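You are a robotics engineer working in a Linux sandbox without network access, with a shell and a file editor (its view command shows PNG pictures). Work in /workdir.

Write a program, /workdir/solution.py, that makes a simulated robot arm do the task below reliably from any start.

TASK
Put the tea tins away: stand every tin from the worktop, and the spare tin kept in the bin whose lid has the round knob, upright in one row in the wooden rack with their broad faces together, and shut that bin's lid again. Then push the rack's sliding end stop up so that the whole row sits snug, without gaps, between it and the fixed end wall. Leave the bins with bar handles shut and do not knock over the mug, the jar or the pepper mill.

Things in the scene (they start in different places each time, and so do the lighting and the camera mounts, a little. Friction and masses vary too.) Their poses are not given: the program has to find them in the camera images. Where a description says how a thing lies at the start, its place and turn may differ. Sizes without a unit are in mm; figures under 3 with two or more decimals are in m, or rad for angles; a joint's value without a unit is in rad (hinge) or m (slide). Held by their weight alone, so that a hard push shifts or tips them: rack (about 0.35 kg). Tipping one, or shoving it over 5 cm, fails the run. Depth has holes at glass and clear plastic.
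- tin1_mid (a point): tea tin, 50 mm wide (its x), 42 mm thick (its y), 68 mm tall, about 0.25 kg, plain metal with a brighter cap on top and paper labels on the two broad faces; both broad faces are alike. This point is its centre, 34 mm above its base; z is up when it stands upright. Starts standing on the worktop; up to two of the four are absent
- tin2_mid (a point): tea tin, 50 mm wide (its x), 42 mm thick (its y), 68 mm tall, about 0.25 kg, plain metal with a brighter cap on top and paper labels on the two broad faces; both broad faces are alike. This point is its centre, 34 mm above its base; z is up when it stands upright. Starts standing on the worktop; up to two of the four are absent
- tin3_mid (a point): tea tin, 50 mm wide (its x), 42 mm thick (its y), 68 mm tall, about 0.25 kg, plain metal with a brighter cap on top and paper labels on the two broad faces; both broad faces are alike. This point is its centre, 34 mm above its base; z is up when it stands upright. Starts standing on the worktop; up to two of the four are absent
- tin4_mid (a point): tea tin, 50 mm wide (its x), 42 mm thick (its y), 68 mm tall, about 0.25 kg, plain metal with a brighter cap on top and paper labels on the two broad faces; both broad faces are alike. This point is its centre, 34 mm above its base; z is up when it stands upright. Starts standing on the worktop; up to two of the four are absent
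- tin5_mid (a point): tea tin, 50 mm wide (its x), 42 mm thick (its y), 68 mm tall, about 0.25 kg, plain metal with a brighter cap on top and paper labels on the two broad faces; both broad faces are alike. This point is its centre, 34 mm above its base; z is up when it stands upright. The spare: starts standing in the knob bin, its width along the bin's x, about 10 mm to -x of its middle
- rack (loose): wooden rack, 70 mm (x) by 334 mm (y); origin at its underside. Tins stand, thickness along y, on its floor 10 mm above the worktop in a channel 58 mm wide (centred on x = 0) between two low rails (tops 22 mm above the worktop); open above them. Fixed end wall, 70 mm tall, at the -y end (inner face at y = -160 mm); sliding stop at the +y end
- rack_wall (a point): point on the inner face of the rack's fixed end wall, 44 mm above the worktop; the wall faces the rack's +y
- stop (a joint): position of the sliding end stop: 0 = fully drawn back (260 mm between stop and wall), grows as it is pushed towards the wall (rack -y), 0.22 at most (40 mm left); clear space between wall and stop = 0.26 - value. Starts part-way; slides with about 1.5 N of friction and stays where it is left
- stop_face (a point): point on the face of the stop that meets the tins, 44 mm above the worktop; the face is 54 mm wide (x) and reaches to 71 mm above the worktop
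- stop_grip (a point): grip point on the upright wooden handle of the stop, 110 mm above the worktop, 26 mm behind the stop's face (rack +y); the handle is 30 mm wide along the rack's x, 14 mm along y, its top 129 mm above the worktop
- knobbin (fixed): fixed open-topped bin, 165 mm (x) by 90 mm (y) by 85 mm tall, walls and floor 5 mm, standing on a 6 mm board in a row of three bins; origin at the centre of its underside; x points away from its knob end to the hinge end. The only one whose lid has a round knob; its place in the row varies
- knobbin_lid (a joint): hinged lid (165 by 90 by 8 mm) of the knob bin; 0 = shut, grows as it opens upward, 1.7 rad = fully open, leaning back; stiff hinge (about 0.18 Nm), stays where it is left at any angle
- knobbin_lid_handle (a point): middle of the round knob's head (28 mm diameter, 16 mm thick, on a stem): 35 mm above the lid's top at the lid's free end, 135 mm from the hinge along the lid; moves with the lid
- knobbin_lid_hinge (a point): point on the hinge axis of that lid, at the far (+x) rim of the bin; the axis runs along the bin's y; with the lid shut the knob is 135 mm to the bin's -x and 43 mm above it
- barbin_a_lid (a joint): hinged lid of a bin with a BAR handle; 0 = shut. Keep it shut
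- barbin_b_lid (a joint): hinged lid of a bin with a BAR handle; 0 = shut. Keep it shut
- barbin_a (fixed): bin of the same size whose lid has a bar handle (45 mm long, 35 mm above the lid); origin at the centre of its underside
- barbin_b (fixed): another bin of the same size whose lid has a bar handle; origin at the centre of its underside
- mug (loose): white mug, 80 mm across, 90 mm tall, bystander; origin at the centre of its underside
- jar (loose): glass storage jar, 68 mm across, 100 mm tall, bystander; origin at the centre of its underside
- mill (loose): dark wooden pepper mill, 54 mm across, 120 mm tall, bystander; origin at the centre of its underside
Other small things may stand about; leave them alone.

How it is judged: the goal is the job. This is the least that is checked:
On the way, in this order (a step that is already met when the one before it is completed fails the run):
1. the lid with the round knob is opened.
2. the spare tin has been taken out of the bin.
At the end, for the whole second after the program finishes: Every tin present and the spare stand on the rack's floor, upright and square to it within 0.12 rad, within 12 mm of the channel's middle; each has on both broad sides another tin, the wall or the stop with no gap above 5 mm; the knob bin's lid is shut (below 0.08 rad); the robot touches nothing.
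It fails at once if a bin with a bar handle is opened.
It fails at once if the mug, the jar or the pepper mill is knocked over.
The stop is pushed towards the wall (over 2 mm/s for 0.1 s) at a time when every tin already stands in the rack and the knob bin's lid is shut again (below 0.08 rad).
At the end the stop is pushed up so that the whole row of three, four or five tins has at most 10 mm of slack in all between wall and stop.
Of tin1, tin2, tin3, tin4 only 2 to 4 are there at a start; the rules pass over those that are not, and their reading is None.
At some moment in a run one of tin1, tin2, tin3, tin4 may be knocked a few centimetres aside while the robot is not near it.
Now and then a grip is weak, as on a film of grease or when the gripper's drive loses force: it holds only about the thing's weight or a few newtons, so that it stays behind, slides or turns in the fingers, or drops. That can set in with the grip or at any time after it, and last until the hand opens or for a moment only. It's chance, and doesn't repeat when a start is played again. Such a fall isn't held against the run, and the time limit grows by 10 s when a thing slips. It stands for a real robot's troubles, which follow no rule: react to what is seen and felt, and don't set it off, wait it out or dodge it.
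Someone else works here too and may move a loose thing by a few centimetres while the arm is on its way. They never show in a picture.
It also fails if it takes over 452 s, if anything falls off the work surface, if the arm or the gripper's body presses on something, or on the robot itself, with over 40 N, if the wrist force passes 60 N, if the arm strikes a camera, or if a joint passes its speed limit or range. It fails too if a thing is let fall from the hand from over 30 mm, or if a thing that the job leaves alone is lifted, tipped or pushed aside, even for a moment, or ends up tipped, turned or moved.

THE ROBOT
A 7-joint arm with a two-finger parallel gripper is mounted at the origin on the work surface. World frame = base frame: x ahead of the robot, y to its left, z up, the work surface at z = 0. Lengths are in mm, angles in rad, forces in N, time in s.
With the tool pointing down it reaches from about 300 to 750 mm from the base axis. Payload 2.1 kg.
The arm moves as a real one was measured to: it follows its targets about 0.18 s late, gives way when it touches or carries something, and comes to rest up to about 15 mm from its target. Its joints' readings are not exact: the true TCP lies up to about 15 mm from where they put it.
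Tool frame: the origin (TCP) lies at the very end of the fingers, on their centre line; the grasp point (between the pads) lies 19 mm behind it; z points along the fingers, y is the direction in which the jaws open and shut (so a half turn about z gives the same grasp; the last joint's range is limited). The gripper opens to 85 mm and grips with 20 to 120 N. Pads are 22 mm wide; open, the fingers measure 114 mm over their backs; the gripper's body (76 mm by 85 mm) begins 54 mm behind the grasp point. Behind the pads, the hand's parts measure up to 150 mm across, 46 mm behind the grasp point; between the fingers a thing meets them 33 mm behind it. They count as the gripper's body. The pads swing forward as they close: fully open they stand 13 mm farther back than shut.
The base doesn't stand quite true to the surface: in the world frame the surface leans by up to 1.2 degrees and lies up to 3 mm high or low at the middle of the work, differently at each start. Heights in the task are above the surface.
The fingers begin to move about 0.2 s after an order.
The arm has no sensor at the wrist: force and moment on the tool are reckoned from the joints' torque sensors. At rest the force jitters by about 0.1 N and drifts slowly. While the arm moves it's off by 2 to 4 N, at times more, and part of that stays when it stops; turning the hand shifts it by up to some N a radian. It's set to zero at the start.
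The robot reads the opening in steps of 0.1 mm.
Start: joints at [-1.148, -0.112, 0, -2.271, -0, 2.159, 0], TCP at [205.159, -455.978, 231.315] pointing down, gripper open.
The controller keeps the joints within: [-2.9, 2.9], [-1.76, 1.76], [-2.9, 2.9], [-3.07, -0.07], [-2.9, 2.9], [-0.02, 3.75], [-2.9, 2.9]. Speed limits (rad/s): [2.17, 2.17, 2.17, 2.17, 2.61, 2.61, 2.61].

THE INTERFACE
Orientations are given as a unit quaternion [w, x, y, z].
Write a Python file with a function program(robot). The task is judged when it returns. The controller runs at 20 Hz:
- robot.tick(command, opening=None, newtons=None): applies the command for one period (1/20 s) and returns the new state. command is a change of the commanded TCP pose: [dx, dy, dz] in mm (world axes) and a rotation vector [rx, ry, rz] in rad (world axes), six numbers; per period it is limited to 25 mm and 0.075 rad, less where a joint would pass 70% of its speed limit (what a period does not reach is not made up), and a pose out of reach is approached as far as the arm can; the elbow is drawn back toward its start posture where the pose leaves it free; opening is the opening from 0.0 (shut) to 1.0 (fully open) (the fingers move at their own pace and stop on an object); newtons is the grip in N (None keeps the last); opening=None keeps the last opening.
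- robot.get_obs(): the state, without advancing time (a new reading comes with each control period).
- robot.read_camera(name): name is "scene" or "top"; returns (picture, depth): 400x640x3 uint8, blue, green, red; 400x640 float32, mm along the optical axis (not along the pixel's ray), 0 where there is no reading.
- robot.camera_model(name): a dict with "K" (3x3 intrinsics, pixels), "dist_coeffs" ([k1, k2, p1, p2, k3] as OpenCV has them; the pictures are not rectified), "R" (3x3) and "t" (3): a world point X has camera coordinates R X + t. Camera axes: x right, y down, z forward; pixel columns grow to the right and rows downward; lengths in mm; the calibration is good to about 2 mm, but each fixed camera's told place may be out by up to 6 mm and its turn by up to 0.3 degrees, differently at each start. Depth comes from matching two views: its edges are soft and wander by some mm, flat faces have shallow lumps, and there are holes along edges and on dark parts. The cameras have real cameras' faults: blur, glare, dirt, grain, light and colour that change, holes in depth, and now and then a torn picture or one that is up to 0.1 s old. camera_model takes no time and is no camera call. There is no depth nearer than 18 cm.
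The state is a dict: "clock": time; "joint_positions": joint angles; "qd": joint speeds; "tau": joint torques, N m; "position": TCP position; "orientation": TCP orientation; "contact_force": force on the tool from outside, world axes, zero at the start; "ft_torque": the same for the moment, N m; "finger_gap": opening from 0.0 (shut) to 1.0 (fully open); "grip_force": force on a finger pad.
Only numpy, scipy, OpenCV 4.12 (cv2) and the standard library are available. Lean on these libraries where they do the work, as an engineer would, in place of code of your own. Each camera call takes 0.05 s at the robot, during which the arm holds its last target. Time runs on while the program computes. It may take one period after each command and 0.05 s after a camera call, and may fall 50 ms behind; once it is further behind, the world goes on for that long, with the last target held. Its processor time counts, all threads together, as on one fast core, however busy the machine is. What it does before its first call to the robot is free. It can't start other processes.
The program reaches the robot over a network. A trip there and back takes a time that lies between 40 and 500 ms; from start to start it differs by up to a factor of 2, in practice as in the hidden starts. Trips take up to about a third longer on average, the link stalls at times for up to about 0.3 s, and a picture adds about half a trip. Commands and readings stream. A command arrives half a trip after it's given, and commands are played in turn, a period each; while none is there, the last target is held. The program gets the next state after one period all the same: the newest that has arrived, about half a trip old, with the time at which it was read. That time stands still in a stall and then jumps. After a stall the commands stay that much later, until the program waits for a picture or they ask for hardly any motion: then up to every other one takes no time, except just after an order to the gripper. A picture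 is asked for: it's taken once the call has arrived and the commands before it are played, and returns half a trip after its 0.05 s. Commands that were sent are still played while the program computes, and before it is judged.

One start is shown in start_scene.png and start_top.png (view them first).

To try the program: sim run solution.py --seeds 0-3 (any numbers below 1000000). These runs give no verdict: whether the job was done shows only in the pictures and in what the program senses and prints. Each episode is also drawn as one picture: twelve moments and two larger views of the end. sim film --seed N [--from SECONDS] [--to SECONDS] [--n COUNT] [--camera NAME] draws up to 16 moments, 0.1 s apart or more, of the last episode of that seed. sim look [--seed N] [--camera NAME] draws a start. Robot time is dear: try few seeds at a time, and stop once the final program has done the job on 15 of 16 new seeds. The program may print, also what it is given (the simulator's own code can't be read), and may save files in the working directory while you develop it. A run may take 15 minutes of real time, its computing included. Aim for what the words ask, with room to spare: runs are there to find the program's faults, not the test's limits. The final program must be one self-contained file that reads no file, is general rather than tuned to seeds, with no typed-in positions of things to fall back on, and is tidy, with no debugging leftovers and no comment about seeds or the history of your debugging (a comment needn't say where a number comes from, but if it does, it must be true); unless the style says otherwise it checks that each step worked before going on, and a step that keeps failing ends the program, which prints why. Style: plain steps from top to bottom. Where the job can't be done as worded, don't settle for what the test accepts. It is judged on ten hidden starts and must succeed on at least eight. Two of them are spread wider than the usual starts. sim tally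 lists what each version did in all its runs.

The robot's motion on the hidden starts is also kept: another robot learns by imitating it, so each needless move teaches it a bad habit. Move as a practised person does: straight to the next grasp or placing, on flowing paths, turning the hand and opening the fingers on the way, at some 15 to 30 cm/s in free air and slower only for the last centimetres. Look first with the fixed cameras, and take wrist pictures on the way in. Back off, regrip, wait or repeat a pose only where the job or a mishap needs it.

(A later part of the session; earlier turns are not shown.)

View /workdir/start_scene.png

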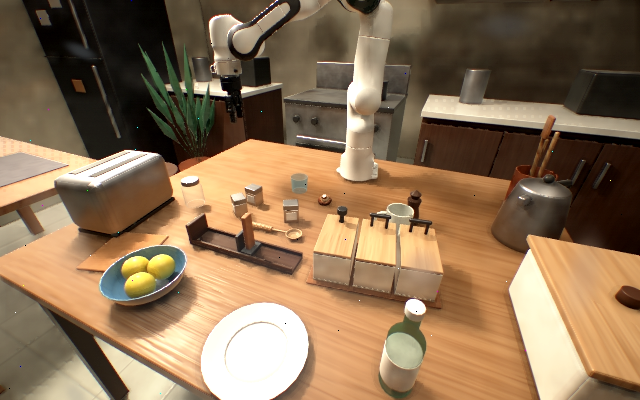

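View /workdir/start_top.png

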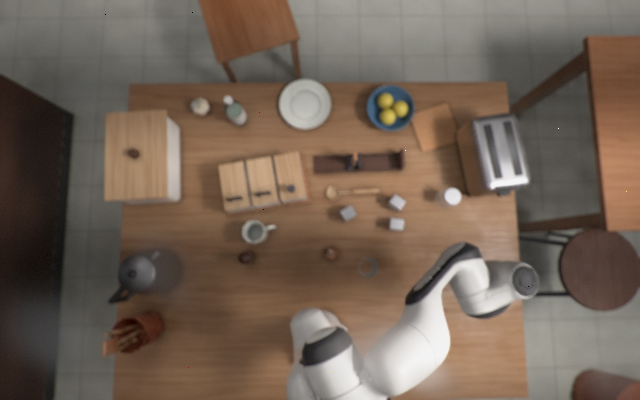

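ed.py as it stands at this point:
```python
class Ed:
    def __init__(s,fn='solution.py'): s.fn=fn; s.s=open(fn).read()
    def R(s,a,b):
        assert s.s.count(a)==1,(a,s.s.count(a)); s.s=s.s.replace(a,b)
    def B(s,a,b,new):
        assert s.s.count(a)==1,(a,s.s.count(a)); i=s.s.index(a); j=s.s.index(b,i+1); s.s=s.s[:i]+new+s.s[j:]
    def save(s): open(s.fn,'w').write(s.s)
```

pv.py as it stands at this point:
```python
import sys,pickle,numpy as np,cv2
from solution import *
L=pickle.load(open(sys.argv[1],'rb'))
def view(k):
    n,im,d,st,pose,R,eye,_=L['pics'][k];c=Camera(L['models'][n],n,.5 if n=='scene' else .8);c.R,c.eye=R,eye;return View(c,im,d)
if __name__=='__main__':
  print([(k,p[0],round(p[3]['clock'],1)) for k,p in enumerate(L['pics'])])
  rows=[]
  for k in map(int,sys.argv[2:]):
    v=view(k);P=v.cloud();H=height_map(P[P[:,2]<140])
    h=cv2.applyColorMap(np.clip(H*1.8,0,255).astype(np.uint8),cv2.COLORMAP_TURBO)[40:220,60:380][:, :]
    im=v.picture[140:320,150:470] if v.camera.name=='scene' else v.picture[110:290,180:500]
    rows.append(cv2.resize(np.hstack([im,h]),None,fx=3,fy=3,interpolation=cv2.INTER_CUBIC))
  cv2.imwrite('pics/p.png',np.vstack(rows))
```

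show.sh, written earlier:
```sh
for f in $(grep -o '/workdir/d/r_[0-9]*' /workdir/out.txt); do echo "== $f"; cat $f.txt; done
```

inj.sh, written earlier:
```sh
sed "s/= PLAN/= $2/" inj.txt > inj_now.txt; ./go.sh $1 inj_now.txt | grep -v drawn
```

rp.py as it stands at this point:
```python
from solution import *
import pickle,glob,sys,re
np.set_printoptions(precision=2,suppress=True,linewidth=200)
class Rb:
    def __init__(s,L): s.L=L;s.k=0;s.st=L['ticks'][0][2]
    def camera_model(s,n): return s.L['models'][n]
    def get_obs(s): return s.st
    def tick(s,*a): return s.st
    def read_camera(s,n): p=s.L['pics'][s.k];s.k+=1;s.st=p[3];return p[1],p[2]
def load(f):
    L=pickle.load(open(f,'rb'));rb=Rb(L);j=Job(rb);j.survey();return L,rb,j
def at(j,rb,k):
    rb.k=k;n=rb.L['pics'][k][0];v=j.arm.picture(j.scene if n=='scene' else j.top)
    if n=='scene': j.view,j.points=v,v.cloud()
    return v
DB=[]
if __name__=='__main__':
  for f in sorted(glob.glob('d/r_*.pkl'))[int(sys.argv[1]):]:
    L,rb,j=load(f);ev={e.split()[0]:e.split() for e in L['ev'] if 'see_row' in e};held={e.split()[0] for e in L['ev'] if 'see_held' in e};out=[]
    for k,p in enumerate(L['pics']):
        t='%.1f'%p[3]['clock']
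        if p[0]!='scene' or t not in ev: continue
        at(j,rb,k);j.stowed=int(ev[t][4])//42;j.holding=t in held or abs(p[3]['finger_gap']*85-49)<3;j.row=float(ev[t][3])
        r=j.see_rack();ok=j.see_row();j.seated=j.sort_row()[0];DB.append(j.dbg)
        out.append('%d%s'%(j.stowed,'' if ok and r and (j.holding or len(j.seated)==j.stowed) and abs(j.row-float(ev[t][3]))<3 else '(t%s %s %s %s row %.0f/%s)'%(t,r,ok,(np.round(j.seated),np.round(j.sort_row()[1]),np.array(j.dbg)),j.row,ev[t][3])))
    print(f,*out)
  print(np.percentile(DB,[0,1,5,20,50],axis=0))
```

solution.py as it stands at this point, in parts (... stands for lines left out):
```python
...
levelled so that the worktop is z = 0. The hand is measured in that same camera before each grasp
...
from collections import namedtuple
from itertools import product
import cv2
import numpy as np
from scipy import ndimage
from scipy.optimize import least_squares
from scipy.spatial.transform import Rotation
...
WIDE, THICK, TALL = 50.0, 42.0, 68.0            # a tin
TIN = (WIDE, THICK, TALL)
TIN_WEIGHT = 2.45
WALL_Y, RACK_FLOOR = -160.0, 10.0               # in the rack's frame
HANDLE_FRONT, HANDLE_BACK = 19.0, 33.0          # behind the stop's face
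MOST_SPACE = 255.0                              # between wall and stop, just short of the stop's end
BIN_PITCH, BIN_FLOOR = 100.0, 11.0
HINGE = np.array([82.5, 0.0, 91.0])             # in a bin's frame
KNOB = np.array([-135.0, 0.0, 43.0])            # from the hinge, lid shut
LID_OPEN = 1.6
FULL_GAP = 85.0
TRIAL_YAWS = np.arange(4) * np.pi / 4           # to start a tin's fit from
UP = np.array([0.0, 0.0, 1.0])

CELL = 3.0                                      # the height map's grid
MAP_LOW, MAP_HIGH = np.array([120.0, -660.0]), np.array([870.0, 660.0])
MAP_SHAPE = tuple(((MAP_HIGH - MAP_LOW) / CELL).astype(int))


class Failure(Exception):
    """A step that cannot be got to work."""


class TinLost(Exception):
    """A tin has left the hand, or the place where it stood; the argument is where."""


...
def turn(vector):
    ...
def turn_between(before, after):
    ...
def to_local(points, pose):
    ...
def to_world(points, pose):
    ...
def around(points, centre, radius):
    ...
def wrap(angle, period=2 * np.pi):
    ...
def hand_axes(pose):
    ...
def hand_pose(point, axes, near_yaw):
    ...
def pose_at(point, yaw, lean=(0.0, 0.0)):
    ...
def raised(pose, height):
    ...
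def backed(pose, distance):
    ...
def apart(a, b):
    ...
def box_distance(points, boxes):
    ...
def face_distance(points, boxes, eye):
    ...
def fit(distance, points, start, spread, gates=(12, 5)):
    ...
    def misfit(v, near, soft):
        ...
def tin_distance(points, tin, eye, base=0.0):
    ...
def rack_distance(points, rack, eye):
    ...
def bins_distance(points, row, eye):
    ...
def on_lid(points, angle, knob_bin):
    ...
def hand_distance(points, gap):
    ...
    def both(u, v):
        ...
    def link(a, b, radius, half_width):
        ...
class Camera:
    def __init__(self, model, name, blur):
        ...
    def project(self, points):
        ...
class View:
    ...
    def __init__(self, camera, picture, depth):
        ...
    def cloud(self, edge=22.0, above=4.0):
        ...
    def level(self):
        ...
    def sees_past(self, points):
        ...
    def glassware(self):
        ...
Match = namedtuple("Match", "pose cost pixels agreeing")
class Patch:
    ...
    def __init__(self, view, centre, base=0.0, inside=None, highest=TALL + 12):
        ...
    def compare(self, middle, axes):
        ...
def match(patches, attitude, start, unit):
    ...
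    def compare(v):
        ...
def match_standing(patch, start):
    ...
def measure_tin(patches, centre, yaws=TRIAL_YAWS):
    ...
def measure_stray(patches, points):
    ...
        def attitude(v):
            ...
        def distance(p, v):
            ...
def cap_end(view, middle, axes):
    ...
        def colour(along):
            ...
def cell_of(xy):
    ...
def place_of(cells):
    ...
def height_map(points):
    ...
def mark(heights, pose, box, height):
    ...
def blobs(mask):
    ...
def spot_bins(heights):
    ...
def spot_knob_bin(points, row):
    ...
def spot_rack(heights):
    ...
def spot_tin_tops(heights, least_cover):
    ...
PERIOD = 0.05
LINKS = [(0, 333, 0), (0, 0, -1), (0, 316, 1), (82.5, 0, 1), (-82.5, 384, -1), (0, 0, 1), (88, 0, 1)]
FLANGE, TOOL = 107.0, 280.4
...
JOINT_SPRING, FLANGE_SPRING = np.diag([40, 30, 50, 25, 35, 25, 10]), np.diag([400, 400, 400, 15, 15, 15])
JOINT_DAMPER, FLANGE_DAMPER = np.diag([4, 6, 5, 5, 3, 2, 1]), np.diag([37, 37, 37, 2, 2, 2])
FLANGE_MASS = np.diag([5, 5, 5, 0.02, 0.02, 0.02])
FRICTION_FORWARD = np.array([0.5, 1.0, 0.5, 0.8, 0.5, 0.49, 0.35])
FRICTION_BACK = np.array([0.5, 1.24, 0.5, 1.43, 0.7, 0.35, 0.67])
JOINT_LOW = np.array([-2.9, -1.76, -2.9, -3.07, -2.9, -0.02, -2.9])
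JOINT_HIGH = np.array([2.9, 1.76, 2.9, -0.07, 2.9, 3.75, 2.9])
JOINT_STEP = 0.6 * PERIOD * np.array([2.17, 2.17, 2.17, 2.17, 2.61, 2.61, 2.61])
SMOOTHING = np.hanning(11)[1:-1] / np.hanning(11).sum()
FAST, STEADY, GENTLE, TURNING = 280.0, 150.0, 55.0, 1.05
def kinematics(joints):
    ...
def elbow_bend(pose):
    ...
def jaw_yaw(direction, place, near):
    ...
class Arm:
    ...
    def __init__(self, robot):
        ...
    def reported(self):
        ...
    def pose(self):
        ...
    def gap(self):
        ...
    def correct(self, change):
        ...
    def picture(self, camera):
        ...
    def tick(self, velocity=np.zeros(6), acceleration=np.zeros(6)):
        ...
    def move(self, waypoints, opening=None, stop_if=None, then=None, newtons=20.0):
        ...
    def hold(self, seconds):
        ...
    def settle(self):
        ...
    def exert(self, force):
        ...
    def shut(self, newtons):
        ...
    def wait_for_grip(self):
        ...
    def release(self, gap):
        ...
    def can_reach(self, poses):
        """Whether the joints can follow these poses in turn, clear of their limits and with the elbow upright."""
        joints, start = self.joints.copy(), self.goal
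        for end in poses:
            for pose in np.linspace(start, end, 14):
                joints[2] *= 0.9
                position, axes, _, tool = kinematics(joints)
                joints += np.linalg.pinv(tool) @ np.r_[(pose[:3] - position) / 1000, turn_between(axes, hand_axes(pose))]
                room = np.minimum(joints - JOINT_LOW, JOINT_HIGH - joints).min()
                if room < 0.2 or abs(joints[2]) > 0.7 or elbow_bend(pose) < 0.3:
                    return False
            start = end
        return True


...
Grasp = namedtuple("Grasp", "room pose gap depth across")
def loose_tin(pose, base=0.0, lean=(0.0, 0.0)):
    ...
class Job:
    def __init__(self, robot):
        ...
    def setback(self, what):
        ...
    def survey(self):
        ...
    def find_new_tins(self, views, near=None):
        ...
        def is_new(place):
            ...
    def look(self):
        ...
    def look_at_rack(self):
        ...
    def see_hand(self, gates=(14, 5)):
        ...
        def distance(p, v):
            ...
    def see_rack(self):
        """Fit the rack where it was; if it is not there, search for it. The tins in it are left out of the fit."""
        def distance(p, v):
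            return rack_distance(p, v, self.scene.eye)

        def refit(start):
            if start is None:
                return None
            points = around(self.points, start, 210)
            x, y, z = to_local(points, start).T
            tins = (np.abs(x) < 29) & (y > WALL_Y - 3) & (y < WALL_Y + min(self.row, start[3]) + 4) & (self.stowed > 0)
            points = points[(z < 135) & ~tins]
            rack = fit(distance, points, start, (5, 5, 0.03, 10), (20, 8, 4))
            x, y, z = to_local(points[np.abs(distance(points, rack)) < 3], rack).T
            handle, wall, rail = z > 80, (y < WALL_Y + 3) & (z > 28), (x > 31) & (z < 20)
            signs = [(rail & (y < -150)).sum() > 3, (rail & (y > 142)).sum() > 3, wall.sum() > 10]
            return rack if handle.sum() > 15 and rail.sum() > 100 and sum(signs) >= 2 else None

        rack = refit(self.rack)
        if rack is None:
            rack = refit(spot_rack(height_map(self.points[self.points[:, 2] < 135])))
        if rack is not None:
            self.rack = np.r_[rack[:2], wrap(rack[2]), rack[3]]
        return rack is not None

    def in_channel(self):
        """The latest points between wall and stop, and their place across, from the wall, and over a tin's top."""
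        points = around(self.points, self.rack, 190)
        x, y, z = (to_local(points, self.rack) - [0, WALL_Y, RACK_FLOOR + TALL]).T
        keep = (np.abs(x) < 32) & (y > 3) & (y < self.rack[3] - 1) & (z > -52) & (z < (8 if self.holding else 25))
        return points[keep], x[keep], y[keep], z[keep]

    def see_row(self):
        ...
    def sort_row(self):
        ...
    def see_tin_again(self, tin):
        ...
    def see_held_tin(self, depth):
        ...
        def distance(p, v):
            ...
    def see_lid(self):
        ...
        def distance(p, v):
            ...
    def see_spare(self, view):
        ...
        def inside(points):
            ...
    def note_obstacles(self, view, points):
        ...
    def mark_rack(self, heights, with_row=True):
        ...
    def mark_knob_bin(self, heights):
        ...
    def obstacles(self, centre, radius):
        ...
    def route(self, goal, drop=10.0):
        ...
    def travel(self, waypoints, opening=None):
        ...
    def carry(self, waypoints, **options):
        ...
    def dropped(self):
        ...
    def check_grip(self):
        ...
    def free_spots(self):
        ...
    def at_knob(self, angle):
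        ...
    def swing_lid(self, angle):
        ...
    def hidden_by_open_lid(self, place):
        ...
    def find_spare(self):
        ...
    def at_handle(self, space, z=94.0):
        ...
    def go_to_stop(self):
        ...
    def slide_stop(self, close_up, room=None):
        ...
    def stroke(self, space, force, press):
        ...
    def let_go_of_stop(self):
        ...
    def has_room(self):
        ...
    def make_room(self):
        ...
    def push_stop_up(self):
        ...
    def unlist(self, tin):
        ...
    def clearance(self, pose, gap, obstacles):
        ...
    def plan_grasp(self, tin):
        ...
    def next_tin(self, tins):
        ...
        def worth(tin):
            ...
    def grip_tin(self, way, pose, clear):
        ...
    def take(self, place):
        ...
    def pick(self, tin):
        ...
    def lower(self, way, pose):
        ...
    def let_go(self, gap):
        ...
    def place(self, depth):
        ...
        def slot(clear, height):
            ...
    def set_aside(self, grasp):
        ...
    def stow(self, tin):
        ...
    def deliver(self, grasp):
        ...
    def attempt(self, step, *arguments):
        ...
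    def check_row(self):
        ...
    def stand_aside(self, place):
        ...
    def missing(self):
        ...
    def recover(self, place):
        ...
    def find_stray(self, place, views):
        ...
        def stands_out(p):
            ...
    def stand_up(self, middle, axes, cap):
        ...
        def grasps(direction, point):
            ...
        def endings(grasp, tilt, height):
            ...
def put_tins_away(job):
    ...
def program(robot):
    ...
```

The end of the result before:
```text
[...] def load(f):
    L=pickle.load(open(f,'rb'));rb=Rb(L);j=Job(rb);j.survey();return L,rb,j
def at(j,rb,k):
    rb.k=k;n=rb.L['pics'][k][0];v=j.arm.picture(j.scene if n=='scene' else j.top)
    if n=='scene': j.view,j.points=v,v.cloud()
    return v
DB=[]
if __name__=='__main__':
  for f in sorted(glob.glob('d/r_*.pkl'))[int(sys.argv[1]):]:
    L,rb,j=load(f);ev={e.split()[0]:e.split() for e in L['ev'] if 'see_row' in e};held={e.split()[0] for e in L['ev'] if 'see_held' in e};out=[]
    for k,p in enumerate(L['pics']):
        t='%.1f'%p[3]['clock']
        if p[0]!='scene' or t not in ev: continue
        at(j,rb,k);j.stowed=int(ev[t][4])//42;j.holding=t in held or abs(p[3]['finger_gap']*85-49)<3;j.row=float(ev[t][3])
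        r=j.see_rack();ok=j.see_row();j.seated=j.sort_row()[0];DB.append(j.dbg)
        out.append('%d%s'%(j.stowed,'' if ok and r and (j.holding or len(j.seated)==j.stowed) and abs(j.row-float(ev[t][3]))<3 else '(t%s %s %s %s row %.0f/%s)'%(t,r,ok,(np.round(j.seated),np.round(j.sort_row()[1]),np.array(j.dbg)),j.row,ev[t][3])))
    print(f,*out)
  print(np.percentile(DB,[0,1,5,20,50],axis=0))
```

```bash
cd /workdir && sed -i 's/;DB.append(j.dbg)/;DB.append(j.row-float(ev[t][3]))/; s/,np.array(j.dbg))/)/; s/\[0,1,5,20,50\]/[0,1,5,20,50,80,95,99]/; s/    L,rb,j=load(f);ev=/    try: L,rb,j=load(f)\n    except Exception: continue\n    ev=/' rp.py && python3 rp.py 4
```

```text
d/r_24707818.pkl 0 0 1 1 2 2 3 3(t43.9 True False (array([101.,  59.]), array([], dtype=float64)) row 99/132.54) 3(t48.8 True False (array([107.,  64.,  20.]), array([], dtype=float64)) row 106/131.87) 4(t61.0 True True (array([168., 125.,  81.,  38.]), array([], dtype=float64)) row 166/176.23) 4
d/r_24707884.pkl 0 0 1 1 2 2 3 3 4 4 4 5 5(t73.7 True False (array([183., 142., 101.,  60.,  18.]), array([], dtype=float64)) row 185/211.39)
d/r_24709088.pkl 0 0 1 1 2 2 3 3 4 4 4 5 5
d/r_24793067.pkl 0 0 1 1 2 2 3 3 4 4
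d/r_24806968.pkl 0 0 1 1 1 1 2 2 3 3 3 3 3 3 3 3 3 4 4
d/r_24807706.pkl 0 0 1 1 2 2 3 3 3 4 4
d/r_24816586.pkl 0 0 1 1 2 2 3 3 3 4 4 5 5
d/r_25244950.pkl 0 0 1 1 1 1 1 1 2 2 3 4 4 4
d/r_25245075.pkl 0 0 1 1 2 2 2 3 3 4 4(t55.3 True False (array([89., 46.]), array([], dtype=float64)) row 92/188.27) 4(t64.5 True False (array([80., 38.]), array([], dtype=float64)) row 79/167.36) 5 5
d/r_25246292.pkl 0 0 1 1 2 2 3 3 4 4 5 5
d/r_25246308.pkl 0 0 1 1 2 2 3 3 4 4 5 5
d/r_25430491.pkl 0 0 0 0 0
d/r_25430536.pkl 0 0 0 0 0 0 1 1 1(t41.0 True False (array([], dtype=float64), array([99., 56.])) row 98/97.11) 2(t42.9 True False (array([], dtype=float64), array([99., 59.])) row 97/96.79) 2(t47.1 True False (array([154.]), array([97., 54.])) row 155/154.64) 2(t49.0 True False (array([155.,  52.]), array([98.])) row 156/155.73)
d/r_25686113.pkl 0 0 0
d/r_25686148.pkl 0 0 0
d/r_25686285.pkl 0 0 0 0 0 0 0 1 1 1 1
d/r_25939760.pkl 0 0 0 0 0 0 0 0 0 0 0 0 0 0
d/r_25941470.pkl 0 0 0
d/r_26240387.pkl 0 0 1 1 1 1 2 2 3 3 4 4
d/r_26240419.pkl 0 0 1 1 2 2 3 3 4 4
d/r_26240437.pkl 0 0 1 1(t25.3 True True (array([], dtype=float64), array([], dtype=float64)) row 39/0.0) 1(t30.2 True True (array([49.]), array([], dtype=float64)) row 47/40.75) 1 1 2 2 3 3 4 4
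[-95.97 -31.49  -0.67  -0.24   0.     0.04   0.47   1.14]
```

```bash
cd /workdir && cat > t3.py <<'E'
from rp import *
import time
rng=np.random.default_rng(0);n=bad=none=0;T=[]
for f in sorted(glob.glob('d/r_*.pkl'))[4:]:
    if '25430536' in f: continue
    try: L,rb,j=load(f)
    except Exception: continue
    ev={e.split()[0]:e.split() for e in L['ev'] if 'see_row' in e}
    rk={e.split()[0]:np.array(re.search(r'\[(.*)\]',e).group(1).split(),float)/[1,1,100,1] for e in L['ev'] if 'see_rack True' in e}
    for k,p in enumerate(L['pics']):
        t='%.1f'%p[3]['clock']
        if p[0]!='scene' or t not in ev or t not in rk or ev[t][2]!='True': continue
        at(j,rb,k);j.stowed=int(ev[t][4])//42;j.row=float(ev[t][3]);j.rack=rk[t].copy();j.see_rack();true=j.rack.copy()
        for rep in range(3):
            a=rng.uniform(0,7);d=rng.uniform(10,40)
            pert=np.array([d*np.cos(a),d*np.sin(a),rng.uniform(-.1,.1),0]) if rep==0 else np.array([0,d*rng.choice([-1,1]),0,0]) if rep==1 else np.array([0,0,0,-d*.7])
            j.rack=true+pert;t0=time.process_time();r=j.see_rack();T.append(time.process_time()-t0);n+=1;e=(j.rack-true)*[1,1,150,1]
            if not r: none+=1;print(f,t,j.stowed,'none',pert)
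            elif np.abs(e).max()>3.5: bad+=1;print(f,t,j.stowed,pert,e)
print(n,bad,none,np.mean(T),max(T))
E
python3 t3.py | tail -70
```

```text
Traceback (most recent call last):
  File "/workdir/t3.py", line 9, in <module>
    rk={e.split()[0]:np.array(re.search(r'\[(.*)\]',e).group(1).split(),float)/[1,1,100,1] for e in L['ev'] if 'see_rack True' in e}
                     ~~~~~~~~^^^^^^^^^^^^^^^^^^^^^^^^^^^^^^^^^^^^^^^^^^^^^^^^^
ValueError: could not convert string to float: ']'
```

```bash
cd /workdir && grep -h "see_rack True" d/r_24707818.txt d/r_24707884.txt| head -3; sed -i "s/r'\\\\\[(.\*)\\\\\]'/r'\\\\[(.*?)\\\\]'/" t3.py; grep -n "re.search" t3.py;  python3 t3.py | tail -70
```

```text
  0.7 see_rack True [641.77 -96.78  -9.92 160.  ] [139 253 432] cpu 0.02
 12.9 see_rack True [641.82 -97.05  -9.93 160.27] [133 256 427] cpu 0.02
 16.8 see_rack True [641.76 -96.85  -9.75 160.22] [152 170 401] cpu 0.02
9:    rk={e.split()[0]:np.array(re.search(r'\[(.*?)\]',e).group(1).split(),float)/[1,1,100,1] for e in L['ev'] if 'see_rack True' in e}
d/r_24807706.pkl 47.0 3 [ 0.   27.05  0.    0.  ] [-0.73  8.97 -0.32 -9.02]
d/r_24807706.pkl 58.9 4 [ 6.81 11.84 -0.08  0.  ] [-0.43  8.28 -0.33 -8.24]
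d/r_24807706.pkl 58.9 4 [ 0.   14.97  0.    0.  ] [-0.3   4.99 -0.14 -4.96]
d/r_24807706.pkl 63.3 4 [-21.01  12.01  -0.06   0.  ] [ -0.99  12.75  -0.23 -12.9 ]
d/r_24816586.pkl 36.2 2 [-27.44  14.97  -0.05   0.  ] [-7.4   1.85 -9.33 11.37]
d/r_24816586.pkl 46.4 3 [-12.91  35.89  -0.09   0.  ] [  2.46  34.83  -0.36 -34.95]
d/r_24816586.pkl 56.7 4 [-16.17 -29.55  -0.06   0.  ] [-0.48 -4.31 -0.22  4.39]
d/r_24816586.pkl 79.1 5 [-10.63  19.94   0.09   0.  ] [  0.73  10.68  -0.09 -10.83]
d/r_25244950.pkl 36.3 1 [18.35 21.79 -0.05  0.  ] [-0.45  5.34 -0.21 -5.48]
d/r_25244950.pkl 40.0 1 [ 0.   31.92  0.    0.  ] [ -1.77  22.4    0.26 -22.33]
d/r_25244950.pkl 58.1 3 [-5.29 32.75  0.05  0.  ] [ -1.76  21.74   0.06 -21.64]
d/r_25245075.pkl 20.1 1 [-14.05   8.34  -0.02   0.  ] [-0.03  7.57 -0.4  -7.39]
d/r_25245075.pkl 23.7 1 [  3.37 -32.6   -0.08   0.  ] [ -0.12  -8.97  -0.02 -34.41]
d/r_25245075.pkl 23.7 1 [ 0.   19.81  0.    0.  ] [ 0.14  7.97 -0.12 -8.  ]
d/r_25245075.pkl 27.4 2 [ 7.14 23.01  0.1   0.  ] [  0.16  10.99  -0.7  -10.85]
d/r_25245075.pkl 27.4 2 [ 0.   21.13  0.    0.  ] [ 0.27  8.98 -0.45 -8.93]
d/r_25245075.pkl 38.4 2 [ 1.18 13.85 -0.07  0.  ] [ 0.03  7.81 -0.27 -7.69]
d/r_25245075.pkl 42.9 3 [ 0.   26.92  0.    0.  ] [ 0.1   9.2  -0.02 -9.27]
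d/r_25245075.pkl 47.4 3 [  0.     0.     0.   -22.81] [  0.45   8.84  -0.05 -50.18]
d/r_25245075.pkl 51.6 4 [-33.43 -11.37  -0.1    0.  ] [  0.19  10.04  -0.05 -10.06]
d/r_25245075.pkl 51.6 4 [ 0.   33.02  0.    0.  ] [  0.19  10.04  -0.05 -10.06]
d/r_25245075.pkl 51.6 4 [  0.     0.     0.   -24.99] [  0.19  10.04  -0.05 -10.06]
d/r_25245075.pkl 55.3 4 [28.96  0.04 -0.04  0.  ] [  2.11  96.14   0.18 -96.05]
d/r_25246292.pkl 22.4 1 [ 0.   32.93  0.    0.  ] [  1.71  19.95   0.09 -15.61]
d/r_25246292.pkl 26.5 1 [ 0.   37.27  0.    0.  ] [ 0.48  7.25  0.1  -6.99]
d/r_25246292.pkl 39.0 3 [-11.25  29.08   0.01   0.  ] [  0.78  22.47  -0.03 -22.41]
d/r_25246292.pkl 39.0 3 [ 0.   29.69  0.    0.  ] [  0.61  13.87   0.1  -13.93]
d/r_25246292.pkl 47.8 4 [-21.64  16.24   0.     0.  ] [  0.2   12.11  -0.24 -11.99]
d/r_25246292.pkl 58.2 4 [-23.46   7.95   0.03   0.  ] [-0.12  5.96 -0.11 -5.85]
d/r_25246308.pkl 14.0 0 [-21.79  20.12   0.09   0.  ] [-3.5   0.44  4.95  9.14]
d/r_25246308.pkl 23.5 1 [ 0.   26.88  0.    0.  ] [ 0.81  8.48 -0.06 -8.51]
d/r_25246308.pkl 27.7 1 [ 8.66 19.57 -0.1   0.  ] [ 0.94  7.91 -0.07 -7.97]
d/r_25246308.pkl 27.7 1 [ 0.   24.89  0.    0.  ] [  1.46  13.13  -0.   -13.26]
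d/r_25246308.pkl 44.4 3 [  0.   -36.33   0.     0.  ] [ -1.08 -12.53  -0.   -23.9 ]
d/r_25246308.pkl 48.9 4 [-4.29 18.72  0.01  0.  ] [ 0.44  4.88 -0.04 -4.96]
d/r_25246308.pkl 48.9 4 [ 0.   23.23  0.    0.  ] [ 0.46  4.01  0.07 -4.12]
d/r_25246308.pkl 60.3 4 [-21.09  22.08   0.02   0.  ] [-1.35 10.75  2.84 -1.87]
d/r_25430491.pkl 17.3 0 [20.97 29.26  0.    0.  ] [-0.03  0.12  0.2   7.21]
d/r_25686113.pkl 13.7 0 [18.64 28.47 -0.05  0.  ] [-0.16  0.27 -0.11  7.58]
d/r_25686113.pkl 24.8 0 [-28.1   20.8   -0.01   0.  ] [-0.92  0.23 -1.46  5.52]
d/r_25686148.pkl 14.3 0 [  0.   -39.45   0.     0.  ] [ -0.42 -16.49  -0.06  16.35]
d/r_25686285.pkl 39.7 0 [-33.68  -0.88   0.08   0.  ] [-7.34  0.69  8.   -0.42]
d/r_25686285.pkl 55.7 1 [-11.66  17.73   0.04   0.  ] [ 0.79  9.05 -0.12 -9.19]
d/r_25686285.pkl 55.7 1 [ 0.   25.89  0.    0.  ] [ 0.81  8.31 -0.16 -8.39]
d/r_25686285.pkl 58.1 1 [ 0.   29.73  0.    0.  ] [ 1.14 11.3   0.02 -4.91]
d/r_25686285.pkl 72.9 1 [-9.7  29.63  0.04  0.  ] [  1.36  12.28  -0.01 -12.29]
d/r_25686285.pkl 72.9 1 [  0.   -35.04   0.     0.  ] [ -1.21 -10.51   0.15  10.63]
d/r_25939760.pkl 42.0 0 [ 0.   30.96  0.    0.  ] [ 0.23  4.32  0.03 -4.44]
d/r_26240387.pkl 8.9 0 [ 0.   32.29  0.    0.  ] [-0.25  9.08  0.   -4.04]
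d/r_26240387.pkl 22.2 1 [ 16.67 -11.24   0.03   0.  ] [-0.13  8.83  0.04 -8.85]
d/r_26240387.pkl 26.9 1 [  0.   -35.42   0.     0.  ] [ 0.17 -9.53  0.14  9.61]
d/r_26240387.pkl 38.8 2 [ 0.   32.79  0.    0.  ] [ -0.34  17.28   0.23 -16.36]
d/r_26240387.pkl 48.2 3 [ 0.   39.89  0.    0.  ] [ -1.32  70.13   0.11 -70.14]
d/r_26240387.pkl 58.6 3 [ 0.   19.73  0.    0.  ] [-0.2   6.57 -0.03 -6.58]
d/r_26240387.pkl 76.4 4 [  0.   -27.26   0.     0.  ] [-0.08 -0.01  0.04 -7.76]
d/r_26240419.pkl 21.7 1 [  0.   -38.43   0.     0.  ] [ -0.82 -12.24   0.08   7.77]
d/r_26240419.pkl 26.1 1 [-14.35  30.97  -0.06   0.  ] [  2.2   33.54   0.11 -33.88]
d/r_26240419.pkl 26.1 1 [ 0.   29.78  0.    0.  ] [  1.36  19.13   0.13 -19.37]
d/r_26240419.pkl 30.7 2 [32.82 -7.84 -0.01  0.  ] [  1.77  29.14   0.07 -28.96]
d/r_26240419.pkl 30.7 2 [ 0.  23.3  0.   0. ] [ 0.62 10.07 -0.18 -9.94]
d/r_26240419.pkl 35.1 2 [ 0.   28.55  0.    0.  ] [ 0.6   9.32 -0.07 -9.16]
d/r_26240419.pkl 39.7 3 [ 0.  37.7  0.   0. ] [ 0.45  6.77 -0.   -6.57]
d/r_26240419.pkl 64.8 4 [-13.18  16.83   0.08   0.  ] [ 0.35  7.31 -0.02 -7.3 ]
d/r_26240419.pkl 64.8 4 [ 0.   22.14  0.    0.  ] [ 0.4   7.07 -0.11 -7.09]
d/r_26240437.pkl 30.2 1 [10.54 23.3   0.09  0.  ] [ 1.41  9.41 -0.25 -9.55]
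d/r_26240437.pkl 39.9 2 [ 0.   28.15  0.    0.  ] [  1.93  11.16  -0.27 -11.24]
d/r_26240437.pkl 44.3 2 [-11.79  14.08  -0.     0.  ] [ 1.35  8.88  0.03 -9.  ]
d/r_26240437.pkl 48.5 3 [-24.79  25.01  -0.     0.  ] [ -8.9   26.22   2.56 -14.15]
d/r_26240437.pkl 58.9 3 [  0.   -35.81   0.     0.  ] [ -1.51 -10.35   0.22 -33.62]
645 108 0 0.11141648195813958 0.37551380000000023
```

```bash
cd /workdir && python3 - <<'E'
from ed import Ed
e=Ed()
e.B('''        """Fit the rack where it was; if it is not there''','''    def in_channel''','''        """Fit the rack where it was; if it has been moved, search for it. The tins in it are left out of the fit."""
        def distance(p, v):
            return rack_distance(p, v, self.scene.eye)

        def refit(start):
            if start is None:
                return None
            points = around(self.points, start, 210)
            x, y, z = to_local(points, start).T
            tins = (np.abs(x) < 29) & (y > WALL_Y - 3) & (y < WALL_Y + min(self.row, start[3]) + 4) & (self.stowed > 0)
            points = points[(z < 135) & ~tins]
            return fit(distance, points, start, (5, 5, 0.03, 10), (20, 8, 4))

        def support(rack):
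            """How many points lie on the handle, and on the base: no tin can be taken for either."""
            points = around(self.points, rack, 180)
            points = points[(points[:, 2] < 24) | (points[:, 2] > 84) & (points[:, 2] < 135)]
            z = points[np.abs(distance(points, rack)) < 2.5, 2]
            return np.array([(z > 84).sum(), (z < 24).sum()])

        rack = refit(self.rack)
        if rack is None or np.abs((rack - self.rack) * [1, 1, 150, 1]).max() > 4 or support(rack)[0] < 40:
            found = [refit(start) for start in (rack, spot_rack(height_map(self.points[self.points[:, 2] < 135])))]
            found = [rack for rack in found if rack is not None]
            if not found:
                return False
            rack = max(found, key=lambda rack: support(rack) @ [3, 1])
            slid = [np.r_[to_world([0, shift, 0], rack)[:2], rack[2], rack[3] - shift] for shift in range(-48, 49, 3)]
            rack = refit(max(slid, key=lambda rack: support(rack)[1]))
        DB.append(support(rack))
        if np.any(support(rack) < (15, 300)):
            return False
        self.rack = np.r_[rack[:2], wrap(rack[2]), rack[3]]
        return True

''')
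e.s=e.s.replace("class Failure","DB=[]\nclass Failure",1)
e.save()
E
echo "import solution;print(np.percentile(solution.DB,[0,1,5,20,50,90],axis=0))" >> t3.py; python3 t3.py | tail -60
```

```text
d/r_25245075.pkl 47.4 3 [  0.     0.     0.   -22.81] [  0.12  -0.22   0.1  -40.98]
d/r_26240387.pkl 48.2 3 [ 0.   39.89  0.    0.  ] [-0.33  6.64 -0.28 -6.72]
645 2 0 0.2511454848480623 0.467553109999983
[[  53.    740.  ]
 [  64.79  872.58]
 [  73.    951.95]
 [  88.8  1164.4 ]
 [ 116.   1501.  ]
 [ 137.   2091.2 ]]
```

```bash
cd /workdir && python3 - <<'E'
from ed import Ed
e=Ed()
e.R("DB=[]\n","")
e.R("        DB.append(support(rack))\n","")
e.R("support(rack)[0] < 40:","np.any(support(rack) < (40, 650)):")
e.R("(15, 300)","(15, 450)")
e.save()
e=Ed('inj.txt')
e.R("f(c, 0.66, n)","f(c, _OPEN[0], n)")
e.R("_N = [0];","_OPEN = [0.66]; _N = [0];")
e.R("    if k == 'lift':","    _OPEN[0] = .66\n    if self.spare_listed and 'spare' in _PLAN and not _ONCE.get('s'): _ONCE['s'] = k = 'lift'\n    if k == 'lift':")
e.s+='''
_ONCE = {}
_sl = Job.swing_lid
def _swing(self, angle):
    if 'knob' in _PLAN and not _ONCE.get(angle):
        _ONCE[angle] = 1; _OPEN[0] = .42; p = self.at_knob(0.6 if angle else 1.0)
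        _SLIP[1] = lambda a: a.opening == 0 and np.linalg.norm((a.goal - p)[:3]) < 12
    return _sl(self, angle)
Job.swing_lid = _swing
_st = Job.stroke
def _stroke(self, space, force, press):
    if 'handle' in _PLAN and not _ONCE.get(press):
        _ONCE[press] = 1; _OPEN[0] = .38; p0 = self.arm.goal.copy(); _SLIP[1] = lambda a: apart(a.goal, p0) > 3
    return _st(self, space, force, press)
Job.stroke = _stroke
'''
e.save()
E
sed -i 's/_pk.dump(_LOG, open(fn, .wb.))/_LOG["pics"] = [(p[0], p[1], p[2].astype(np.float16), *p[3:]) if len(_LOG["pics"]) > 30 else p for p in _LOG["pics"][:45]]; _pk.dump(_LOG, open(fn, "wb"))/' wrap.txt; tail -1 wrap.txt
sh inj.sh 34-35 "['near','full',None,None,None,None,None,None,None,None,None,'knob','handle','spare']" | cut -c1-170 | grep -v "see_hand\|see_rack\|see_held\|see_tin_a"
```

```text
    finally: _LOG["pics"] = [(p[0], p[1], p[2].astype(np.float16), *p[3:]) if len(_LOG["pics"]) > 30 else p for p in _LOG["pics"][:45]]; _pk.dump(_LOG, open(fn, "wb"))
seed 34: ran (53.96 s, 3.51 s of it while the program computed)
  peaks (forces smoothed over 0.04 s; joint_speed as a share of its limit): {'wrist_N': 9.42, 'joint_speed': 0.4}
  printed:
    /workdir/d/r_2668114725.pkl
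    Setback: the lid did not follow the hand
    Setback: a tin went astray
    Setback: a tin went astray
    Stopped: a tin lies where the hand cannot get at it
seed 35: ran (33.05 s, 2.59 s of it while the program computed)
  peaks (forces smoothed over 0.04 s; joint_speed as a share of its limit): {'wrist_N': 9.71, 'joint_speed': 0.4}; upsets: ['tin2 was moved 22 mm at 3.5 s']
  printed:
    /workdir/d/r_2668099780.pkl
    Setback: the lid did not follow the hand
    Setback: a tin went astray
    Stopped: a tin lies where the hand cannot get at it
2 run
```

```bash
cd /workdir && cut -c1-170 d/r_2668114725.txt d/r_2668099780.txt | grep -v "see_hand\|see_held\|see_tin_a"; cat > pw.py <<'E'
import sys
from pv import *
c=np.array([float(x) for x in sys.argv[2].split(',')]);rows=[]
for k in map(int,sys.argv[3:]):
    v=view(k);u,w,_=v.camera.project(c);rows.append(cv2.resize(v.picture[max(w-55,0):w+45,u-70:u+70],(560,400),interpolation=cv2.INTER_CUBIC))
cv2.imwrite('pics/p.png',np.hstack(rows))
E
python3 pv.py d/r_2668114725.pkl 0; python3 pv.py d/r_2668099780.pkl 0
```

```text
  1.2 see_rack True [ 598.67 -149.41    6.85  206.06] cpu 0.02
  1.2 survey None [ 598.67 -149.41    0.07  206.06] [560.35 279.78   0.38] [array([ 312.79, -339.32,    2.35,    0.  ,    0.  ,    0.  ]), array([ 417.7 , -154.41,    2.2
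  1.2 >> swing_lid 1.6
  6.0 see_lid None 0.0 cpu 0.00
  7.7 wait_for_grip 26.96 25.6 track [ 2.93 -2.56 -2.12 -0.17 -0.59 -0.22] 
  8.5 INJECT slip [548.43 275.03 179.88  -1.19   0.     0.  ]
  9.7 MOVE STOPPED [681.58 328.12 209.73  -1.19   0.03  -0.07] [ 1.75 -0.05  1.  ] 11.276932084309133
 10.2 settle None track [ 1.77 -1.72 -2.39 -0.17 -0.93 -0.19] F [ 1.56  0.14 -0.8 ] 0.0 
 12.2 see_lid None 0.57 cpu 0.00
 14.3 see_lid None 0.57 cpu 0.00
 16.2 wait_for_grip 26.86 25.87 track [ 0.21  2.26  0.06  0.52 -0.49 -0.37] 
 18.2 settle None track [-2.08 -0.35  4.01  0.03 -1.01  0.1 ] F [0.3  0.37 2.15] 26.86 
 18.5 swing_lid None 1.58 
 18.5 >> pick [434.37  40.71   2.52   0.     0.     0.  ]
 22.6 see_rack True [ 598.67 -150.32    7.    207.29] cpu 0.02
 22.6 see_row True 0.0 0 cpu 0.00
 24.4 wait_for_grip 48.9 62.91 track [-0.75  0.04 -3.04  0.46 -0.5   0.03] 
 24.4 pick Grasp(room=np.float64(39.78651697807593), pose=array([434.24,  40.7 ,  34.  ,  -3.76,   0.  ,   0.  ]), gap=74.0, depth=34, across=50.0) 1.58 
 24.4 >> place 34
 25.7 INJECT slip [ 545.47 -166.54  137.73   -3.32    0.      0.  ]
 27.3 see_rack True [ 598.8  -150.75    8.29  206.95] cpu 0.02
 27.3 see_row True 106.64 0 cpu 0.00
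 27.7 >> recover [ 579.04 -229.75  144.91   -3.19   -0.02   -0.  ]
 28.9 see_rack True [ 599.02 -150.65    8.64  207.16] cpu 0.02
 28.9 see_row False 105.76 0 cpu 0.01
 32.2 see_rack True [ 598.91 -150.82    8.09  206.91] cpu 0.02
 32.2 see_row False 105.47 0 cpu 0.01
 32.9 >> find_stray [ 579.04 -229.75  144.91   -3.19   -0.02   -0.  ]
 32.9 find_stray (array([ 623.14, -227.  ,   43.41]), array([[-0.33,  0.13, -0.94],
       [-0.02,  0.99,  0.14],
       [ 0.94,  0.07, -0.32]])) 1.58 
 32.9 INJECT cap right True
 32.9 >> stand_up [ 623.14 -227.     43.41] [[-0.33  0.13 -0.94]
 [-0.02  0.99  0.14]
 [ 0.94  0.07 -0.32]] [ 0.94 -0.14  0.32]
 40.2 wait_for_grip 40.9 59.47 track [-0.19  2.55 -1.5   0.3   0.37 -0.44] 
 45.2 settle None track [-2.19  0.7  -2.78  0.13  0.21  0.44] F [-2.03  0.32  4.05] 40.9 
 46.9 >> recover [352.5   76.5   22.    -2.93  -0.    -0.  ]
 48.1 see_rack True [ 598.96 -150.95    8.21  206.65] cpu 0.02
 48.1 see_row True 0.0 0 cpu 0.00
 50.6 see_rack True [ 599.12 -151.3     8.3   207.39] cpu 0.02
 50.6 see_row True 0.0 0 cpu 0.00
 51.3 >> find_stray [352.5   76.5   22.    -2.93  -0.    -0.  ]
 51.3 find_stray (array([347.13,  69.34,  22.79]), array([[-0.02,  0.96, -0.27],
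       [-0.05,  0.27,  0.96],
       [ 1.  ,  0.04,  0.04]])) 1.58 
 51.3 INJECT cap right True
 51.3 >> stand_up [347.13  69.34  22.79] [[-0.02  0.96 -0.27]
 [-0.05  0.27  0.96]
 [ 1.    0.04  0.04]] [-0.27  0.96  0.04]
  0.9 see_rack True [ 637.94 -102.33   10.6   210.12] cpu 0.18
  0.9 survey None [ 637.94 -102.33    0.11  210.12] [536.4  297.4    0.53] [array([ 410.99, -102.  ,    1.7 ,    0.  ,    0.  ,    0.  ]), array([473.49,  59.26,   0.94, 
  0.9 >> swing_lid 1.6
  5.4 see_lid None 0.0 cpu 0.00
  6.9 wait_for_grip 26.96 25.14 track [ 1.18  1.28 -2.01  0.24 -0.21 -0.14] 
  7.7 INJECT slip [525.17 290.86 179.73  -1.04   0.     0.  ]
  8.9 MOVE STOPPED [648.61 362.73 209.69  -1.04   0.01  -0.02] [1.02 2.15 1.69] 0.0
  9.3 settle None track [ 0.4  -1.26 -3.53 -1.82 -0.67  0.25] F [1.6  2.71 0.73] 0.0 
 11.0 see_lid None 0.56 cpu 0.00
 13.1 see_lid None 0.56 cpu 0.00
 14.6 wait_for_grip 26.96 25.66 track [ 0.3   2.24 -0.68  0.6  -0.32 -0.25] 
 16.4 settle None track [-3.17 -1.08  2.79  0.14 -0.74  0.69] F [-1.05  2.2   1.91] 26.96 
 16.7 swing_lid None 1.57 
 16.7 >> pick [ 410.99 -102.      1.7     0.      0.      0.  ]
 20.4 see_rack True [ 637.67 -101.77   10.48  209.57] cpu 0.02
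 20.4 see_row True 0.0 0 cpu 0.00
 22.0 wait_for_grip 49.31 61.29 track [ 0.78  0.81 -1.94  0.51 -0.71 -0.05] 
 22.0 pick Grasp(room=np.float64(22.41281504048101), pose=array([ 410.8 , -101.71,   34.  ,   -1.44,    0.  ,    0.  ]), gap=74.0, depth=34, across=50.0) 1.57 
 22.0 >> place 34
 23.7 INJECT slip [ 594.93 -202.91  137.87   -2.66    0.      0.  ]
 24.9 see_rack True [ 635.97 -103.21   10.05  210.22] cpu 0.02
 24.9 see_row True 0.0 0 cpu 0.00
 25.3 >> recover [ 632.03 -223.47  145.07   -2.9    -0.02   -0.  ]
 26.4 see_rack True [ 635.79 -103.27    9.85  210.59] cpu 0.02
 26.4 see_row True 0.0 0 cpu 0.00
 29.6 see_rack True [ 635.83 -103.02    9.95  210.34] cpu 0.02
 29.6 see_row True 0.0 0 cpu 0.00
 30.1 >> find_stray [ 632.03 -223.47  145.07   -2.9    -0.02   -0.  ]
 30.1 find_stray (array([ 699.65, -214.49,   39.45]), array([[ 0.54, -0.15, -0.83],
       [ 0.07,  0.99, -0.13],
       [ 0.84,  0.01,  0.54]])) 1.57 
 30.1 INJECT cap right True
 30.1 >> stand_up [ 699.65 -214.49   39.45] [[ 0.54 -0.15 -0.83]
 [ 0.07  0.99 -0.13]
 [ 0.84  0.01  0.54]] [ 0.83  0.13 -0.54]
[(0, 'scene', 0.5), (1, 'top', 1.2), (2, 'scene', 6.0), (3, 'scene', 12.2), (4, 'scene', 14.3), (5, 'scene', 22.6), (6, 'scene', 27.3), (7, 'scene', 28.9), (8, 'scene', 32.2), (9, 'top', 32.9), (10, 'scene', 38.5), (11, 'scene', 48.1), (12, 'scene', 50.6), (13, 'top', 51.3)]
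[(0, 'scene', 0.4), (1, 'top', 0.9), (2, 'scene', 5.4), (3, 'scene', 11.0), (4, 'scene', 13.1), (5, 'scene', 20.4), (6, 'scene', 24.9), (7, 'scene', 26.4), (8, 'scene', 29.6), (9, 'top', 30.1)]
```

```bash
cd /workdir && python3 - <<'E'
from ed import Ed
e=Ed()
e.B('''    def stand_up(self, middle, axes, cap):''','''        self.travel(self.route(backed(grasp, 75), drop=70)''','''    def plan_stand_up(self, middle, cap, upper, size):
        """Hand poses to grip a lying tin and to set it down: upright if that can be done, else lying where it can."""
        arm, spots = self.arm, self.free_spots()[:10]

        def grasps(middle, cap, upper, slants):
            obstacles = self.obstacles(middle, 330)
            for slant, side in product(slants, (1, -1)):
                direction, jaws = -np.cos(slant) * upper - np.sin(slant) * cap, side * np.cross(upper, cap)
                pose = hand_pose(middle, np.c_[np.cross(jaws, direction), jaws, direction], arm.goal[3])
                pose[3] = jaw_yaw(pose[3], middle, pose[3])
                if hand_axes(pose)[2, 2] < -0.6 and arm.can_reach([raised(pose, 130), pose]):
                    yield self.clearance(pose, size + 24, obstacles), pose

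        def ending(grasp, spot, new_cap, new_upper):
            change = np.c_[new_cap, new_upper, np.cross(new_cap, new_upper)] @ [cap, upper, np.cross(cap, upper)]
            height = TALL / 2 if new_cap[2] else (WIDE + THICK - size) / 2
            pose = hand_pose([*spot, height - 2], change @ hand_axes(grasp), grasp[3])
            fits = self.clearance(pose, size + 24, self.obstacles(spot, 330)) > 12
            return pose if fits and arm.can_reach([raised(grasp, 130), raised(pose, 130), pose]) else None

        places = [(spot, turn(k * np.pi / 3 * UP) @ [*spot, 0] / np.hypot(*spot)) for spot in spots for k in range(6)]
        for room, grasp in grasps(middle, cap, upper, (0.8, 1.1)):
            for spot, heading in places if room > 5 else []:
                if (down := ending(grasp, spot, UP, heading)) is not None:
                    return grasp, down
        for _, grasp in sorted(grasps(middle, cap, upper, (0, 0.3, -0.3, 0.6, -0.6)), key=lambda each: -min(each[0], 8)):
            for spot, heading in places:
                down = ending(grasp, spot, heading, UP)
                if down is not None and any(room > 15 for room, _ in grasps(down[:3], heading, UP, (0.9,))):
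                    return grasp, down
        raise Failure("a tin lies where the hand cannot get at it")

    def stand_up(self, middle, axes, cap):
        """Grip a lying tin slantwise and turn it upright on a free spot; it is then to be looked for there."""
        arm = self.arm
        across = int(np.argmin(np.abs(axes[2, :2])))
        size, upper = TIN[across], axes[:, 1 - across] * np.sign(axes[2, 1 - across])
        outline = np.r_[middle[:2], np.arctan2(cap[1], cap[0])]
        mark(self.heights, outline, (-TALL / 2 - 12, TALL / 2 + 12, -size / 2 - 9, size / 2 + 9), 0)
        self.mark_rack(self.heights, with_row=False)
        grasp, down = self.plan_stand_up(middle, cap, upper, size)
''')
e.B('''        spots = [spot for spot in place_of(np.argwhere(room''','''    # ------------------------------------------------------------ the lid''','''        spots, chosen = place_of(np.argwhere(room[::7, ::7] > 50) * 7), []
        for spot in sorted(spots, key=lambda spot: apart(spot, self.arm.goal) - 5 * min(room[cell_of(spot)], 85)):
            if (380 < np.hypot(*spot) < 640 and abs(spot[1]) < 1.2 * spot[0] and not self.hidden_by_open_lid(spot)
                    and all(apart(spot, other) > 55 for other in chosen)):
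                chosen.append(spot)
        return chosen

''')
e.save()
E
cat > t4.py <<'E'
from rp import *
import time,collections
rng=np.random.default_rng(1);C=collections.Counter();T=[]
for f in sorted(glob.glob('d/r_*.pkl'))[-12:]:
    try: L,rb,j=load(f)
    except Exception: continue
    j.lid=1.6;j.mark_knob_bin(j.heights);room=ndimage.distance_transform_edt(j.heights<11)*CELL
    def aside(place):
        b=np.arctan2(place[1],place[0]);b+=-.85 if b>-.15 else .85;g=pose_at([400*np.cos(b),400*np.sin(b),250],b-2.4);a=j.arm
        q=np.array([-1.148,-0.112,0,-2.271,0,2.159,0.]);s=pose_at([205,-456,231],-2.72)
        for pose in np.linspace(s,g,60):
            q[2]*=.8;p,ax,_,tool=kinematics(q);q+=np.linalg.pinv(tool)@np.r_[(pose[:3]-p)/1000,turn_between(ax,hand_axes(pose))]
        a.goal,a.joints=g,q
    for rep in range(6):
        while True:
            m=np.array([rng.uniform(300,720),rng.uniform(-400,300),21])
            if room[cell_of(m)]>45 and 380<np.hypot(*m[:2])<740: break
        a=rng.uniform(0,7);cap=np.array([np.cos(a),np.sin(a),0]);out=[];upper=UP
        for n in range(3):
            aside(m);t0=time.process_time()
            try: g,d=j.plan_stand_up(m,cap,upper,50.)
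            except Failure: out.append('X');break
            finally: T.append(time.process_time()-t0)
            if d[2]>30: out.append('up');break
            out.append('flat');cap=hand_axes(d)@hand_axes(g).T@cap;m=np.r_[d[:2],21]
        C[tuple(out)]+=1
        if out[-1]!='up': print(f,m,cap,out,len(j.free_spots()))
print(C,np.mean(T),max(T))
E
python3 t4.py
```

```text
d/r_25430536.pkl [ 527.32 -206.18   21.  ] [0.43 0.9  0.  ] ['X'] 19
d/r_25430536.pkl [ 565.93 -133.7    21.  ] [ 0.36 -0.93  0.  ] ['X'] 19
d/r_25686148.pkl [ 352.5 -175.5   21. ] [ 0.06 -1.    0.  ] ['flat', 'flat', 'flat'] 13
d/r_25686148.pkl [ 352.5 -175.5   21. ] [ 0.06 -1.    0.  ] ['flat', 'flat', 'flat'] 13
d/r_2668114725.pkl [679.86 -27.43  21.  ] [0.91 0.41 0.  ] ['X'] 14
Counter({('flat', 'up'): 38, ('up',): 14, ('flat', 'flat', 'up'): 9, ('X',): 3, ('flat', 'flat', 'flat'): 2}) 0.46206697844444405 4.484780889000001
```

```bash
cd /workdir && sed -i 's/abs(joints\[2\]) > 0.7/abs(joints[2]) > 1.0/' solution.py && python3 t4.py | tail -1;  sh inj.sh 34-35 "['near',None,'full',None,None,None,None,None,None,None,None,'handle','spare']" | cut -c1-170 | grep -v "see_hand\|see_rack\|see_held\|see_tin_a"; cat show.sh
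```

```text
Counter({('flat', 'up'): 39, ('up',): 14, ('flat', 'flat', 'up'): 9, ('X',): 2, ('flat', 'flat', 'flat'): 2}) 0.44017841972440935 4.577641347999999
seed 34: ran (116.77 s, 4.47 s of it while the program computed)
  peaks (forces smoothed over 0.04 s; joint_speed as a share of its limit): {'wrist_N': 28.15, 'joint_speed': 0.65}
  printed:
    /workdir/d/r_2692822140.pkl
    Setback: a tin went astray
    Setback: a tin went astray
    Setback: a tin did not go down between the rails
    Setback: a tin did not go down between the rails
    Setback: a tin did not go down between the rails
    Setback: a tin had to be set down on the way
    Setback: a tin went astray
    Setback: a tin went astray
    Setback: a tin went astray
    Setback: a tin went astray
    Setback: a tin had to be set down on the way
    Setback: a tin went astray
    Setback: a tin did not go down between the rails
    Stopped: too many setbacks, the last being that a tin did not go down between the rails
seed 35: stopped at 85.10 s: the arm or the gripper's body pressed on something with over 40 N (gripper body on stop_c2) (85.1 s, 3.32 s of it while the program computed)
  peaks (forces smoothed over 0.04 s; joint_speed as a share of its limit): {'wrist_N': 23.6, 'joint_speed': 0.57}; upsets: ['tin2 was moved 22 mm at 3.5 s']
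  printed:
    /workdir/d/r_2692827283.pkl
    Setback: a tin went astray
    Setback: a tin had to be set down on the way
    Setback: a tin went astray
2 run
for f in $(grep -o '/workdir/d/r_[0-9]*' /workdir/out.txt); do echo "== $f"; cat $f.txt; done
```

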